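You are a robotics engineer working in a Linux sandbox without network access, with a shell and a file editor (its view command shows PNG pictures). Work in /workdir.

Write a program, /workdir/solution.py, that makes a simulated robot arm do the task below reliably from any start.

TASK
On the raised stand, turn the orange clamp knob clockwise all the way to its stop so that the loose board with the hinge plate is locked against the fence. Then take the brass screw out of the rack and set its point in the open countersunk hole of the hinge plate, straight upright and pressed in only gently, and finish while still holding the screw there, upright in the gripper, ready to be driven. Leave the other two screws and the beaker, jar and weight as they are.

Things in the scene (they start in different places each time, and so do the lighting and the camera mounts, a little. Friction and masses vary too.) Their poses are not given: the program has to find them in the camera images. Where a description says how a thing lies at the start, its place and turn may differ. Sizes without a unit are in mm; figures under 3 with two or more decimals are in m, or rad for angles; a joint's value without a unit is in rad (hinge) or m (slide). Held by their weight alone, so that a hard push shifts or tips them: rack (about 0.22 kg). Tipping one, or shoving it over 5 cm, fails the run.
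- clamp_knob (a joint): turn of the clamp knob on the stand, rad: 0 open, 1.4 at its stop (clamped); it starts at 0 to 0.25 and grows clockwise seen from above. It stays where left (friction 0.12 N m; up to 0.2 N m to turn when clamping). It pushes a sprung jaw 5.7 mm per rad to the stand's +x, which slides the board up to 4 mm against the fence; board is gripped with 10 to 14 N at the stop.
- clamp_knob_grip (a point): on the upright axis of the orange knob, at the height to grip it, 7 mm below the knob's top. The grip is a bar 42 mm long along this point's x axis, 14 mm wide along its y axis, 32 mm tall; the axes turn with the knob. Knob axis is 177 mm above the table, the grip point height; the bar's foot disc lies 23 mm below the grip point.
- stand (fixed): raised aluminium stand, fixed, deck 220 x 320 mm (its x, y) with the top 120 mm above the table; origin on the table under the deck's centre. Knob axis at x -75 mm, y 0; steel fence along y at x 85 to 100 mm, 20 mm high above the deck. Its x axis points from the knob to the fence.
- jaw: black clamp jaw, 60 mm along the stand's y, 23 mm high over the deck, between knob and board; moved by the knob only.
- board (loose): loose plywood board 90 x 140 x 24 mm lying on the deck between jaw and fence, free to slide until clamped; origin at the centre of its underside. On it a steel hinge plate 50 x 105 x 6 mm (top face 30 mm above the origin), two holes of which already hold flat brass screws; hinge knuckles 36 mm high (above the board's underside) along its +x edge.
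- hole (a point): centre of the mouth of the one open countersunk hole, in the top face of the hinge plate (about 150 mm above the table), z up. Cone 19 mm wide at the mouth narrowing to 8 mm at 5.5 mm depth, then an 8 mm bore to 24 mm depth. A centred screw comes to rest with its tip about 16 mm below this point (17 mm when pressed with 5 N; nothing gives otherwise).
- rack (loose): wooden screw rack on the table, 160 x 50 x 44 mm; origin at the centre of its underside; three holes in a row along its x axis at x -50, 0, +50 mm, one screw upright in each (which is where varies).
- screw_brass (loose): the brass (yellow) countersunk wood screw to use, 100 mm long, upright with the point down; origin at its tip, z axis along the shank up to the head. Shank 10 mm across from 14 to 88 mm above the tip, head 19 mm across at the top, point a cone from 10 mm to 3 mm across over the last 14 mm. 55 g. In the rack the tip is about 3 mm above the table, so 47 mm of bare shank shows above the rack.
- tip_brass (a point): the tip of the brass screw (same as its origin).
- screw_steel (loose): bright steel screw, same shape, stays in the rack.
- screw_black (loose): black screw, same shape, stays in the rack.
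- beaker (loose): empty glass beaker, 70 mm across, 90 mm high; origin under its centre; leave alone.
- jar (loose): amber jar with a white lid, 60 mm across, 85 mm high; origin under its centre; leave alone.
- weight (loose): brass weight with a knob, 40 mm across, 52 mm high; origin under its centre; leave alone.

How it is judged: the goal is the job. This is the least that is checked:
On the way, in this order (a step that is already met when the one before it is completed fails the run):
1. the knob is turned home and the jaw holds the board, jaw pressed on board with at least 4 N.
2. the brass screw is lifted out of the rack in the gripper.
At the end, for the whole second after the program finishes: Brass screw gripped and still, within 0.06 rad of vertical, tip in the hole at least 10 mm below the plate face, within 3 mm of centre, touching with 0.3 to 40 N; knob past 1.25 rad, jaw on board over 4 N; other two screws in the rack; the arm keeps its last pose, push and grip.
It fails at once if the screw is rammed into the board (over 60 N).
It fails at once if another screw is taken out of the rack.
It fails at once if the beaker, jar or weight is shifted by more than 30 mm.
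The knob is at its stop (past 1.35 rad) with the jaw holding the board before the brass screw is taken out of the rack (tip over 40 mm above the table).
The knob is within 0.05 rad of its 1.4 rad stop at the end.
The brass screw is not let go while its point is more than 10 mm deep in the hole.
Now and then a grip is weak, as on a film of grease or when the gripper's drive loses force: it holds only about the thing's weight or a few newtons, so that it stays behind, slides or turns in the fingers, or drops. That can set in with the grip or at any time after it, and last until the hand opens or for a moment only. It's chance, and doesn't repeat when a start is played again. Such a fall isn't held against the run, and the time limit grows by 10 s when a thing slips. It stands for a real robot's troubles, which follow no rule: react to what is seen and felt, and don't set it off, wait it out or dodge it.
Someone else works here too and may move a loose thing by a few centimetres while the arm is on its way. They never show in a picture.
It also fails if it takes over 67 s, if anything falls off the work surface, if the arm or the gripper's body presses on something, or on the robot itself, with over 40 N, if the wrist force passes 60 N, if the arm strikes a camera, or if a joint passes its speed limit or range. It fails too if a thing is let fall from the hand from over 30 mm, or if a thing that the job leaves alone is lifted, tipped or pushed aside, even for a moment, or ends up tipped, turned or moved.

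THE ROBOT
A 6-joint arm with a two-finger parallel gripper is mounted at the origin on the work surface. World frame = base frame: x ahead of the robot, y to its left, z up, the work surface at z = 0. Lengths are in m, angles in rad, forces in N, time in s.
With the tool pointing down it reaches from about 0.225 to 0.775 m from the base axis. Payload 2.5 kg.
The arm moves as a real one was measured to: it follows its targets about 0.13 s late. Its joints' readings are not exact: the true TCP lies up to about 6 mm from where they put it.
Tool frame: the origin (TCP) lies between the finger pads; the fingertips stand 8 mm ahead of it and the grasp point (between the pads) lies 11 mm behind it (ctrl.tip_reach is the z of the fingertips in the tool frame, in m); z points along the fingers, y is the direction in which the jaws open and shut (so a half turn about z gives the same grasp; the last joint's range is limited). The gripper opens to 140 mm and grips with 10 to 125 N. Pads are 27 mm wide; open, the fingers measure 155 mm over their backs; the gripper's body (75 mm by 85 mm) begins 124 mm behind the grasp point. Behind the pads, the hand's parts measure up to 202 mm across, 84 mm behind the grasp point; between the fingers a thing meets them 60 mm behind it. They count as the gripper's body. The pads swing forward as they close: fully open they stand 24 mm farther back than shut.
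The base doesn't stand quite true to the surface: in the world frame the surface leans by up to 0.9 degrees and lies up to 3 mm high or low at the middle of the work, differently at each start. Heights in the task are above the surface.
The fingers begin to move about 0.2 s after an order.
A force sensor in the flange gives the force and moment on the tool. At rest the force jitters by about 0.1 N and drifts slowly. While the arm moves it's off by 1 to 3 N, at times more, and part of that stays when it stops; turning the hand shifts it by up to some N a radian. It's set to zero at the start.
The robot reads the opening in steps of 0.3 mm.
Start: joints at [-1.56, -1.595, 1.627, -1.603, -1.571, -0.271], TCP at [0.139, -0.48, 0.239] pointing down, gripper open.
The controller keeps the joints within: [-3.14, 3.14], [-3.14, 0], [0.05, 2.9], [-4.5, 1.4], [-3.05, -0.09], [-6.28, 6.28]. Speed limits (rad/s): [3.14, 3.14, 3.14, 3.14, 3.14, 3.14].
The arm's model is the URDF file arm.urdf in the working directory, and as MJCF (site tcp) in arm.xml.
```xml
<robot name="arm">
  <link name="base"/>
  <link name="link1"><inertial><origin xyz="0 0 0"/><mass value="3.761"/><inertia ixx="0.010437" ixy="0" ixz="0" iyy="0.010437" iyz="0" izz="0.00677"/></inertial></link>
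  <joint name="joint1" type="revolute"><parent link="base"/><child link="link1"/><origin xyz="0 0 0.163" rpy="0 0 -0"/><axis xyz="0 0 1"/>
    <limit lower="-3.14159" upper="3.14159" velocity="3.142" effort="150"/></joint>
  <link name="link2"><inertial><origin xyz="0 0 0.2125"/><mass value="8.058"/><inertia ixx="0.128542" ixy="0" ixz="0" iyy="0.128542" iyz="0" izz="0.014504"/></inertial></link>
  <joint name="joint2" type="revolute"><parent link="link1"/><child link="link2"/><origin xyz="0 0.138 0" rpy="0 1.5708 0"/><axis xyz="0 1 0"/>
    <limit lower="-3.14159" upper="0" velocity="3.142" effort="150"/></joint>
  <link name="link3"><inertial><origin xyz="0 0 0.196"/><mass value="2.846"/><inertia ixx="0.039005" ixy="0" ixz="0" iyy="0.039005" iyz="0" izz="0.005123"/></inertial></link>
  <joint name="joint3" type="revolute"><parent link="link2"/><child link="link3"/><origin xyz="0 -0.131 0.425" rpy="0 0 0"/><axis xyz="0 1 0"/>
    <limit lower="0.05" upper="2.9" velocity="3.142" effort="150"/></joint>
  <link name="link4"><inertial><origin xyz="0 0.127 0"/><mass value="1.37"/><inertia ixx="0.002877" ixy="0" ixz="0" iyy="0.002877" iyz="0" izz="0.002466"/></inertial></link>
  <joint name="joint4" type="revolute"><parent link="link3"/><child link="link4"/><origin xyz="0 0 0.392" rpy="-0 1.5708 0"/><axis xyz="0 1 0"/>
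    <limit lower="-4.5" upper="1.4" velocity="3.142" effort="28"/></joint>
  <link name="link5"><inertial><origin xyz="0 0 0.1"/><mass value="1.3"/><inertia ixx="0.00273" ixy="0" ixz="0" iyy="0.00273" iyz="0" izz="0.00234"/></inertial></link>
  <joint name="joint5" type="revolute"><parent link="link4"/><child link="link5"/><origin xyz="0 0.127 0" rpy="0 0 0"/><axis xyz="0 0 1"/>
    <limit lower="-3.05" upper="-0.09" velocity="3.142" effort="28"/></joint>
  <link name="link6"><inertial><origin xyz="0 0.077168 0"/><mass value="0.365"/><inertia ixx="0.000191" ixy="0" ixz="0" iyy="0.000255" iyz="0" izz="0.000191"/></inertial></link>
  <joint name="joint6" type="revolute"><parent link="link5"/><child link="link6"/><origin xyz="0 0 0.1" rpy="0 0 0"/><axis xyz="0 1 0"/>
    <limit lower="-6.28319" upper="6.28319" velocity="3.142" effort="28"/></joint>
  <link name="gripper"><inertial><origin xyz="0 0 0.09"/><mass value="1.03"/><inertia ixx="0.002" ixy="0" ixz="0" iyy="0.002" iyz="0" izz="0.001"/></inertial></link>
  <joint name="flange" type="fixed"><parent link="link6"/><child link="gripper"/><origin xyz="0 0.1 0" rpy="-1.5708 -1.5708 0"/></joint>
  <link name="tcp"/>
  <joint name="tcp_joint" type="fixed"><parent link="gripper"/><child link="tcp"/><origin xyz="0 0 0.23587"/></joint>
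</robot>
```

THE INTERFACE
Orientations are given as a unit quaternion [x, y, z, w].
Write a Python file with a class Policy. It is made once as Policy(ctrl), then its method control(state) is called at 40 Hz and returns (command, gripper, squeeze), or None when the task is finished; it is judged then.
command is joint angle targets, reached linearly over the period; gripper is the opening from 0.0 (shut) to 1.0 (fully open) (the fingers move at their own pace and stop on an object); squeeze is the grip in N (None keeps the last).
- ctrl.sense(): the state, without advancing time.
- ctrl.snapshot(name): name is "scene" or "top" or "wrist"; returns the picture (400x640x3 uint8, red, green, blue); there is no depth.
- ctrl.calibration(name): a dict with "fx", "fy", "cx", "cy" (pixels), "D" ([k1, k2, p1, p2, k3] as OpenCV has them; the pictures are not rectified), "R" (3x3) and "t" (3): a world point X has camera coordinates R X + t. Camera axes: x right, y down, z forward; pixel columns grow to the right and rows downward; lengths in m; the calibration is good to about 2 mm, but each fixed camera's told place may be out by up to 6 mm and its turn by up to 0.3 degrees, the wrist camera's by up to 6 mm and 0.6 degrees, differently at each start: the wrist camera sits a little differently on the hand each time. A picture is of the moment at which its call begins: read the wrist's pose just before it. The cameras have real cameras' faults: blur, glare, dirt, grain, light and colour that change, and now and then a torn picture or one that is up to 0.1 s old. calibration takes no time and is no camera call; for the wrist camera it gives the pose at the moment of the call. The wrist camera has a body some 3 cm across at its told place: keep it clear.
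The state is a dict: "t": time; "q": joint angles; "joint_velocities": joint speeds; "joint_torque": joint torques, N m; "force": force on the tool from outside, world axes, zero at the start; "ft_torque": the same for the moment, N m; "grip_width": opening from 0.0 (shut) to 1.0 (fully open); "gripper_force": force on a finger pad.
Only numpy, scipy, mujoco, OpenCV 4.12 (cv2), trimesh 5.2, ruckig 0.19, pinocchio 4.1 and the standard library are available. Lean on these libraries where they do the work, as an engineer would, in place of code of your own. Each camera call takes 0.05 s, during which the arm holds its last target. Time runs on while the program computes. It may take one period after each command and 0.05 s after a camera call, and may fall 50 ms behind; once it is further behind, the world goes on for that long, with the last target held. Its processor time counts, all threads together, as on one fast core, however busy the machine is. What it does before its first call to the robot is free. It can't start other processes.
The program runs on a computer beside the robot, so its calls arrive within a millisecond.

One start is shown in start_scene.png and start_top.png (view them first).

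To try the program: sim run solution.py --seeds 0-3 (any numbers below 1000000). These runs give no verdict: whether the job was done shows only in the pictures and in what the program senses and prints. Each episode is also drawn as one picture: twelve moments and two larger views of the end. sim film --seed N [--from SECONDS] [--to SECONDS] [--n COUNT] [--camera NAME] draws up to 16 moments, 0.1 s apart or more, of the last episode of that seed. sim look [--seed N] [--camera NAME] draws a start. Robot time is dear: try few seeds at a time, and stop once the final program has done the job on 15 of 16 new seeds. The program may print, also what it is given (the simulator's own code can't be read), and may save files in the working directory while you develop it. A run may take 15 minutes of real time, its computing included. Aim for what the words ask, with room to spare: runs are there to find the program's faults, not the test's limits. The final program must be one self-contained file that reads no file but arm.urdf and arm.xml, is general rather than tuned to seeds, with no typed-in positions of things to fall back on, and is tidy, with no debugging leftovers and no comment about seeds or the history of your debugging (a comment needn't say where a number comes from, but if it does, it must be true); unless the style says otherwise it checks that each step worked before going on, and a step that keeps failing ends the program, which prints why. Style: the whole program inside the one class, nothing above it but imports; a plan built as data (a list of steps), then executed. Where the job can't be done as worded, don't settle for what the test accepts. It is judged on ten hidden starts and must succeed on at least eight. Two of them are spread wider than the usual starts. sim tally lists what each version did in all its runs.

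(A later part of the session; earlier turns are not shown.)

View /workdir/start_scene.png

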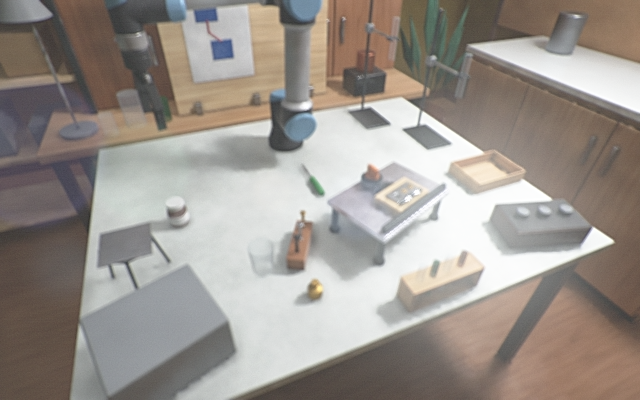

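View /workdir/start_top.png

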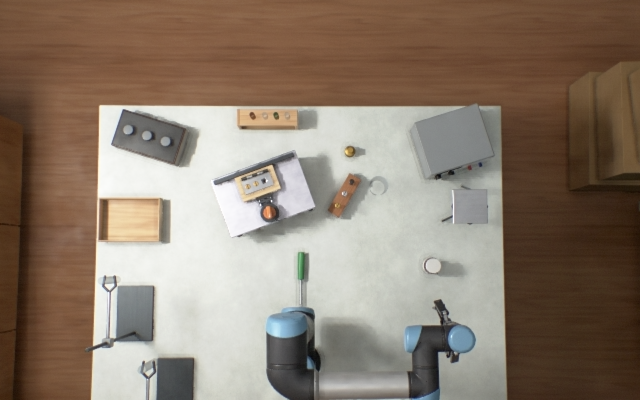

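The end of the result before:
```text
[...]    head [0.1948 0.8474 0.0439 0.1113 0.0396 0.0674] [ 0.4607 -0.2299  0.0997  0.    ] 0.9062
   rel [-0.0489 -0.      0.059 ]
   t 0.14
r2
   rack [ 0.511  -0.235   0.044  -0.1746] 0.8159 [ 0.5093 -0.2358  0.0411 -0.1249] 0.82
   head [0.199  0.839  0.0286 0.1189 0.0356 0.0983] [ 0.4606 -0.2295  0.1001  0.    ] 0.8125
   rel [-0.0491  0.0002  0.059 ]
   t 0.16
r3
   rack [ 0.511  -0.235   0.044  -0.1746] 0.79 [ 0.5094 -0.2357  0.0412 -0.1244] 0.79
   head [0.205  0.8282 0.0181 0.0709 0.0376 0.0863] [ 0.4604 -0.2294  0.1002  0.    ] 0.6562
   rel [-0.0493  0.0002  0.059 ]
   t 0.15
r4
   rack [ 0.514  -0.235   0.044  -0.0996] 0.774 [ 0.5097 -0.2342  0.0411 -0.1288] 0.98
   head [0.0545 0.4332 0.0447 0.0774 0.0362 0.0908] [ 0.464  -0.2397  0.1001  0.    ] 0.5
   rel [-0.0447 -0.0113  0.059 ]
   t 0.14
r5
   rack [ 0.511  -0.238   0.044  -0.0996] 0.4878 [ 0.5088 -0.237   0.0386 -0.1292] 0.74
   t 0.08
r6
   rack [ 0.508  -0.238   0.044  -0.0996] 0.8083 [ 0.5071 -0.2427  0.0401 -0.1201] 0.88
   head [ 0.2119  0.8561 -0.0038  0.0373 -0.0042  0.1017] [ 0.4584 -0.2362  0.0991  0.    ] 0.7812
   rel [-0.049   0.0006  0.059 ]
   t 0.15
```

```bash
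cd /workdir; sed -i 's/x + 0.0125, y, 0.0075/x + 0.0115, y, 0.0075/; s/share > 0.5 and score > 0.4 else/share > 0.5 and score > 0.6 else/' dev/vis.txt
cat > dev/head.txt <<'E'
from collections import deque
from types import SimpleNamespace

import cv2
import mujoco
import numpy as np
import ruckig
from scipy import fft, ndimage
from scipy.optimize import least_squares
from scipy.spatial.transform import Rotation


class Policy:
    """Clamps the board, then sets the brass screw's point in the hinge plate's open hole.

    The plan is a list of steps. Each step is a generator that yields once per control period
    and raises Failed when its check does not pass. A hand pose is (x, y, z, yaw, tilt): tilt 0
    points straight down, and the jaws always open level. Units are m, rad, N and s.
    """

    class Failed(Exception):
        """A step did not work; `resume` names the step to go back to, if not the usual one."""

        def __init__(self, reason, resume=None):
            super().__init__(reason)
            self.resume = resume

    PERIOD = 0.025
    FULL_OPENING = 0.140

    PLATE_Z = 0.150
    PLATE_SCREWS_Y = (0.007, 0.037)
    HOLE_Y = -0.025
    KNOB_FOOT_Z = 0.154
    KNOB_TOP_Z = 0.184
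    KNOB_STOP = 1.4
    RACK_Z = 0.044
    RACK_HEAD_Z = 0.103
    RACK_HOLES_X = (-0.05, 0.0, 0.05)
    HEAD_RADIUS = 0.0095
    SCREW_LENGTH = 0.100

    # Weights of red, green and blue. The first three give zero on anything grey.
    RED = (1.0, -1.0, 0.0)
    WARM = (1.0, 0.0, -1.0)
    YELLOW = (-0.35, 1.0, -0.65)
    PALE = (-0.5, 0.5, 0.5)

E
cat > dev/motion.txt <<'E'
    # ------------------------------------------------------------------ arm and gripper

    def forward(self, joints):
        self.data.qpos[:] = joints
        mujoco.mj_kinematics(self.model, self.data)
        tcp = self.data.site("tcp")
        return tcp.xpos.copy(), tcp.xmat.reshape(3, 3).copy()

    def inverse(self, pose):
        joints, goal = self.joints.copy(), self.orientation(pose)
        jacobian = np.zeros((6, 6))
        for _ in range(20):
            position, rotation = self.forward(joints)
            error = np.r_[pose[:3] - position, Rotation.from_matrix(goal @ rotation.T).as_rotvec()]
            low, high = self.model.jnt_range.T
            if abs(error).max() < 2e-5 and np.all((low + 0.02 < joints) & (joints < high - 0.02)):
                return joints
            mujoco.mj_comPos(self.model, self.data)
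            mujoco.mj_jacSite(self.model, self.data, jacobian[:3], jacobian[3:],
                              self.model.site("tcp").id)
            joints += np.linalg.lstsq(jacobian, error, rcond=1e-3)[0]
        raise self.Failed("the place is out of reach")

    @staticmethod
    def orientation(pose):
        return Rotation.from_euler("ZYX", [pose[3], pose[4], np.pi]).as_matrix()

    @staticmethod
    def nearest(angle, reference, period=np.pi):
        """`angle` plus the whole number of periods that brings it closest to `reference`."""
        return angle - period * np.round((angle - reference) / period)

    def step_to(self, pose):
        """Command a nearby pose, over more than one period if a joint would be too fast."""
        start, goal = self.joints, self.inverse(pose)
        self.pose = np.array(pose)
        periods = int(abs(goal - start).max() / (2.6 * self.PERIOD)) + 1
        for self.joints in np.linspace(start, goal, periods + 1)[1:]:
            yield

    def move(self, goal, speed=0.5, turn_speed=1.8, guard=None):
        """Move straight to a pose. With `guard`, back off and fail at that much extra force."""
        request = ruckig.InputParameter(5)
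        request.current_position, request.target_position = self.pose, goal
        request.max_velocity = [speed] * 3 + [turn_speed, 1.0]
        request.max_acceleration = [1.5] * 3 + [6.0, 3.0]
        request.max_jerk = [10.0] * 3 + [40.0, 20.0]
        request.synchronization = ruckig.Synchronization.Phase
        path = ruckig.Trajectory(5)
        ruckig.Ruckig(5).calculate(request, path)
        start, rest = self.pose, self.wrench()
        for t in np.arange(0, path.duration, self.PERIOD) + self.PERIOD:
            yield from self.step_to(np.array(path.at_time(min(t, path.duration))[0]))
            if guard and np.linalg.norm((self.wrench(2) - rest)[:3]) > guard:
                yield from self.step_to(np.r_[self.forward(self.state["q"])[0], self.pose[3:]])
                yield from self.move(start)
                raise self.Failed("the hand met something on its way")

    def move_to_height(self, z, **options):
        yield from self.move(np.r_[self.pose[:2], z, self.pose[3:]], **options)

    def wait(self, seconds):
        for _ in range(round(seconds / self.PERIOD)):
            yield

    def set_fingers(self, opening, squeeze=None):
        """Order an opening and wait until the fingers have stopped."""
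        self.opening, self.squeeze = opening, squeeze or self.squeeze
        yield from self.wait(0.3)
        for _ in range(20):
            before = self.width()
            yield from self.wait(0.1)
            if abs(self.width() - before) < 0.0005:
                break

    def width(self):
        return self.state["grip_width"] * self.FULL_OPENING

    def wrench(self, count=4):
        """Force and moment on the tool, averaged over the last readings."""
        return np.mean(list(self.wrenches)[-count:], axis=0)

E
cat > dev/steps.txt <<'E'
    def __init__(self, ctrl):
        cv2.setNumThreads(1)
        self.ctrl = ctrl
        self.model = mujoco.MjModel.from_xml_path("arm.xml")
        self.data = mujoco.MjData(self.model)
        self.state = ctrl.sense()
        self.wrenches = deque(maxlen=8)
        self.joints = np.array(self.state["q"])
        position, rotation = self.forward(self.joints)
        self.pose = np.r_[position, np.arctan2(rotation[1, 0], rotation[0, 0]), 0.0]
        self.opening, self.squeeze = self.FULL_OPENING, 30.0
        self.mount = np.zeros(3)
        self.run = self.execute()

    def control(self, state):
        self.state = state
        self.wrenches.append(np.r_[state["force"], state["ft_torque"]])
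        try:
            next(self.run)
        except StopIteration:
            return None
        return self.joints, self.opening / self.FULL_OPENING, self.squeeze

    def execute(self):
        view = self.snapshot("top")
        area = (0.36, 0.6)
        self.board, s1 = self.search(view, [0.45, 0, self.PLATE_Z], area, 0.006, self.WARM, self.board_pattern, 0.12, np.arange(16) * np.pi / 16)
        self.rack, s2 = self.search(view, [0.45, 0, self.RACK_Z], area, 0.006, self.RED, self.rack_pattern, 0.12, np.arange(16) * np.pi / 16)
        self.knob, s3 = self.search(view, np.r_[self.board[:2], 0.17], (0.15, 0.15), 0.003, self.RED, self.knob_pattern, 0.042)
        d = self.board - self.knob
        self.board[3] = self.nearest(self.board[3], np.arctan2(d[1], d[0]))
        self.dbg(self.board, self.rack, self.knob, s1, s2, s3)
        p = self.knob[:2] + 0.4 * d[:2]
        seen = []
        for yaw in (self.board[3] - 1.6, self.board[3] - 0.1):
            yield from self.move(np.r_[p, 0.25, yaw, 0]); yield from self.wait(0.35)
            v = self.snapshot(); b = self.see_board(v); k = self.see_knob(v, b); seen.append((v.tool[1], b, k))
        A = (seen[0][0] - seen[1][0])[:2, :2]
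        self.dbg('mount', *[np.linalg.solve(A, (seen[1][i] - seen[0][i])[:2]) for i in (1, 2)])
        self.mount[:2] = np.linalg.solve(A, (seen[1][2] - seen[0][2])[:2])
        k[:3] += v.tool[1] @ self.mount
        self.knob = k; self.board = b
        self.opening = 0.06
        yield from self.move(np.r_[k[:2], k[2] + 0.03, k[3], 0]); yield from self.wait(0.35)
        k = self.see_knob(self.snapshot(), b)
        self.opening = 0.04
        yield from self.move(np.r_[k[:2], k[2] - 0.011, k[3], 0], speed=0.1)
        yield from self.wait(0.2)
        self.dbg('close')
        yield from self.set_fingers(0, 30)
        self.snapshot()
        rest = self.wrench(); self.dbg('turn', self.width())
        for _ in range(200):
            ang = b[3] - self.pose[3]
            if ang > 1.55 or (self.wrench(2) - rest)[5] > 0.55: break
            yield from self.step_to(self.pose - [0, 0, 0, self.PERIOD * np.clip((1.35 - ang) * 4, 0.25, 1), 0])
        self.dbg('stop', ang)
        yield from self.wait(0.3)
        yield from self.set_fingers(0.05)
        self.opening = 0.1
        yield from self.move_to_height(0.25); yield from self.wait(0.35)
        v = self.snapshot(); self.board = b = self.see_board(v); k = self.see_knob(v, b)
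        yaw = self.nearest(self.rack[3] + np.pi / 2, -1.2)
        yield from self.move(np.r_[self.rack[:2] - self.turn(yaw)[:2, 0] * 0.06, 0.23, yaw, 0]); yield from self.wait(0.35)
        v = self.snapshot(); self.rack = r = self.see_rack(v)
        h = self.see_brass_head(v, [r[:3] + self.turn(r[3]) @ [x, 0, .059] for x in self.RACK_HOLES_X])
        yaw = self.nearest(r[3] + np.pi / 2, yaw); self.opening = 0.038
        yield from self.move(np.r_[h[:2], 0.21, yaw, 0])
        yield from self.move_to_height(h[2] + 0.025); yield from self.wait(0.35)
        v = self.snapshot(); self.see_rack(v); h = self.see_brass_head(v, [h])
        yield from self.move(np.r_[h[:2], h[2] + 0.02, yaw, 0])
        yield from self.move_to_height(h[2] - 0.022, speed=0.1, guard=8); yield from self.wait(0.3)
        self.see_brass_head(self.snapshot(), [h]); self.dbg('close')
        yield from self.set_fingers(0, 50)
        self.see_brass_head(self.snapshot(), [h]); self.dbg('lift', self.width())
        yield from self.move_to_height(h[2] + 0.03, speed=0.1)
        yield from self.move_to_height(0.29); yield from self.wait(0.3)
        self.snapshot()
        hole = b[:3] + self.turn(b[3]) @ [0, self.HOLE_Y, 0]
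        yield from self.move(np.r_[hole[:2], 0.29, b[3], 0])
        yield from self.move_to_height(hole[2] + 0.078 + 0.012); yield from self.wait(0.35)
        b = self.see_board(self.snapshot())
        hole = b[:3] + self.turn(b[3]) @ [0, self.HOLE_Y, 0]
        yield from self.move(np.r_[hole[:2], hole[2] + 0.083, self.pose[3:]]); yield from self.wait(0.35)
        self.see_board(self.snapshot())
        rest = self.wrench(); self.dbg('down')
        while self.pose[2] > hole[2] + 0.078 - 0.022 and (self.wrench(2) - rest)[2] < 4:
            yield from self.step_to(self.pose - [0, 0, 0.008 * self.PERIOD, 0, 0])
        self.dbg('depth', hole[2] + 0.078 - self.pose[2])
        yield from self.wait(0.6)
        self.see_board(self.snapshot())
        for d in ([.002, 0], [-.004, 0], [.002, 0], [0, .0015], [0, -.003], [0, .0015]):
            yield from self.move(self.pose + [*d, 0, 0, 0], speed=0.01); yield from self.wait(0.4)
            self.dbg('wiggle', d, self.wrench() - rest)
            self.see_board(self.snapshot())

E
cat > dev/tail.txt <<'E'


import pickle, time, traceback
np.set_printoptions(precision=4, suppress=True, linewidth=200)
Inner = Policy
class Policy(Inner):
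    def __init__(self, ctrl):
        self.log, self.pics, self.lines = [], [], []
        super().__init__(ctrl)
    def dbg(self, *a):
        s = '%.2f ' % self.state['t'] + ' '.join(str(x if isinstance(x, str) or x is None else np.round(np.array(x, float), 4)) for x in a)
        self.lines.append(s); print(s)
    def make_view(self, picture, told, tool, on_wrist):
        g = lambda n: None if getattr(self, n, None) is None else np.array(getattr(self, n))
        self.pics.append(dict(told, img=picture, tool=tool, name='wrist' if on_wrist else 'fixed', tag='', time=self.state['t'], w=self.width(),
                              **{n: g(n) for n in ('mount', 'board', 'rack', 'knob', 'held', 'pose')}))
        return super().make_view(picture, told, tool, on_wrist)
    def control(self, st):
        self.log.append(np.r_[st['t'], self.pose, self.forward(st['q'])[0], st['force'], st['ft_torque'], st['grip_width'] * .14, st['gripper_force'], st['q']])
        try: r = super().control(st)
        except Exception: print(traceback.format_exc()); r = None
        if r is None or (st['t'] > 66 and len(self.log) % 80 == 0):
            f = f'data/e{int(time.time()*1000)%10**9}.pkl'; print(f)
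            pickle.dump((np.array(self.log), self.pics, self.lines), open(f, 'wb'))
        return r
E
cat > dev/build.sh <<'E'
cd /workdir/dev; cat head.txt steps.txt motion.txt vis.txt > src.py; cat src.py tail.txt > run.py; grep -v 'self.dbg(' src.py > ../solution.py
E
cat > dev/log.py <<'E'
import pickle,sys,numpy as np,glob,os
f=sys.argv[1] if 'pkl' in sys.argv[1] else sorted(glob.glob('data/e*.pkl'),key=os.path.getmtime)[int(sys.argv[1])]
L=pickle.load(open(f,'rb'))[0];a,b,n=map(float,sys.argv[2:5])
for r in L[(L[:,0]>=a)&(L[:,0]<=b)][::int(n)]:print('%.2f cmd %.1f %.1f %.1f %.3f | %.1f %.1f %.1f | F %.2f %.2f %.2f M %.3f %.3f %.3f | w %.1f g %.1f q6 %.3f'%(r[0],*r[1:4]*1e3,r[4],*r[6:9]*1e3,*r[9:15],r[15]*1e3,r[16],r[22]))
E
sed -i "s/^f=sorted/f=sys.argv[1] if 'pkl' in sys.argv[1] else sorted/" dev/show.py
sh dev/build.sh; sim run dev/run.py --seeds 2; python dev/show.py -1
```

View /workdir/m.png

```text
seed 2: ran (30.07 s, 0.27 s of it while the program computed)
  peaks (forces smoothed over 0.04 s; joint_speed as a share of its limit): {'wrist_N': 6.88, 'joint_speed': 0.65}
  printed:
    0.00 [ 0.666   0.066   0.15   -0.1963] [ 0.432  -0.342   0.044   2.3562] [0.546 0.084 0.17  0.   ] 0.5475 0.9108 0.8281
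    2.00 board [ 0.6485  0.0685  0.15   -0.2563] 0.8803 [ 0.6513  0.0696  0.1464 -0.2375] 0.9955
    2.00 knob [ 0.5368  0.0788  0.1804 -0.2375] 0.8906 [1. 0.] 0.9244 angle -0.0
    3.78 board [ 0.6485  0.0635  0.15   -0.2563] 0.9021 [ 0.6483  0.0643  0.148  -0.2373] 1.0
    3.78 knob [ 0.5347  0.0734  0.182  -0.2373] 0.8906 [0.5 0. ] 0.9287 angle -0.0
    3.78 mount [ 0.0039 -0.0023] [ 0.0033 -0.0027]
    4.94 knob [ 0.5378  0.0765  0.182  -0.2573] 0.7656 [0.5 0. ] 0.9066 angle 0.02
    5.82 close
    6.32 turn 0.0125
    8.39 stop 1.4415
    10.19 board [ 0.6533  0.0668  0.148  -0.2373] 0.6177 [ 0.6566  0.0677  0.1421 -0.2355] 0.6335
    10.19 knob [ 0.5386  0.0775  0.1761 -1.6555] 0.8906 [ 0. -1.] 0.9078 angle 1.42
    11.84 rack [ 0.42   -0.348   0.044   2.2812] 0.8685 [ 0.4211 -0.3475  0.0346  2.2995] 1.0
    11.84 head [0.0539 0.0767 0.1998 0.8196 0.054  0.1481] [ 0.4217 -0.3482  0.0936  0.    ] 1.0
    13.49 rack [ 0.4181 -0.3475  0.0346  2.2995] 0.7783 [ 0.42   -0.3455  0.0347  2.297 ] 0.81
    13.49 head [0.1522 0.7964] [ 0.4201 -0.3467  0.0936  0.    ] 0.7812
    14.74 head [0.1821 0.7909] [ 0.4199 -0.3466  0.0936  0.    ] 0.625
    14.74 close
    15.29 head [0.0924 0.6708] [ 0.4205 -0.3477  0.0936  0.    ] 0.625
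    15.29 lift 0.0154
    19.87 board [ 0.6541  0.0652  0.1421 -0.2355] 0.6999 [ 0.6521  0.0642  0.1459 -0.2478] 0.7376
    20.52 board [ 0.6541  0.0652  0.1421 -0.2355] 0.7054 [ 0.652   0.0643  0.1457 -0.2447] 0.7964
    20.52 down
    23.57 depth 0.019
    24.17 board [ 0.6541  0.0652  0.1421 -0.2355] 0.6829 [ 0.6519  0.0644  0.1458 -0.2484] 0.7602
    24.89 wiggle [0.002 0.   ] [-0.1775  0.3973  7.4494  0.3529 -0.05   -0.005 ]
    24.89 board [ 0.6541  0.0652  0.1421 -0.2355] 0.6752 [ 0.6519  0.0645  0.1457 -0.2498] 0.7059
    25.82 wiggle [-0.004  0.   ] [ 0.5756  1.4331  6.4786  0.6744 -0.3206 -0.0024]
    25.82 board [ 0.6541  0.0652  0.1421 -0.2355] 0.6891 [ 0.6519  0.0644  0.1457 -0.2467] 0.7602
    26.54 wiggle [0.002 0.   ] [-0.1156  0.7701  6.4954  0.5281 -0.1591 -0.0046]
    26.54 board [ 0.6541  0.0652  0.1421 -0.2355] 0.6854 [ 0.6518  0.0645  0.1458 -0.2481] 0.7783
    27.22 wiggle [0.     0.0015] [-0.3071 -0.7016  6.6005 -0.0053 -0.0329 -0.0082]
    27.22 board [ 0.6541  0.0652  0.1421 -0.2355] 0.6856 [ 0.6519  0.0645  0.1458 -0.2473] 0.7421
    28.04 wiggle [ 0.    -0.003] [ 0.5571  2.6022  6.6167  1.0546 -0.283  -0.0031]
    28.04 board [ 0.6541  0.0652  0.1421 -0.2355] 0.6777 [ 0.6518  0.0643  0.1458 -0.2485] 0.7466
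    28.72 wiggle [0.     0.0015] [ 0.4651  0.9104  6.5047  0.5262 -0.172  -0.0077]
    28.72 board [ 0.6541  0.0652  0.1421 -0.2355] 0.6822 [ 0.6518  0.0645  0.1457 -0.248 ] 0.7738
    data/e218322555.pkl
seed 2 drawn, picture: /workdir/pics/film_4_2.png
1 run
data/e218322555.pkl
```

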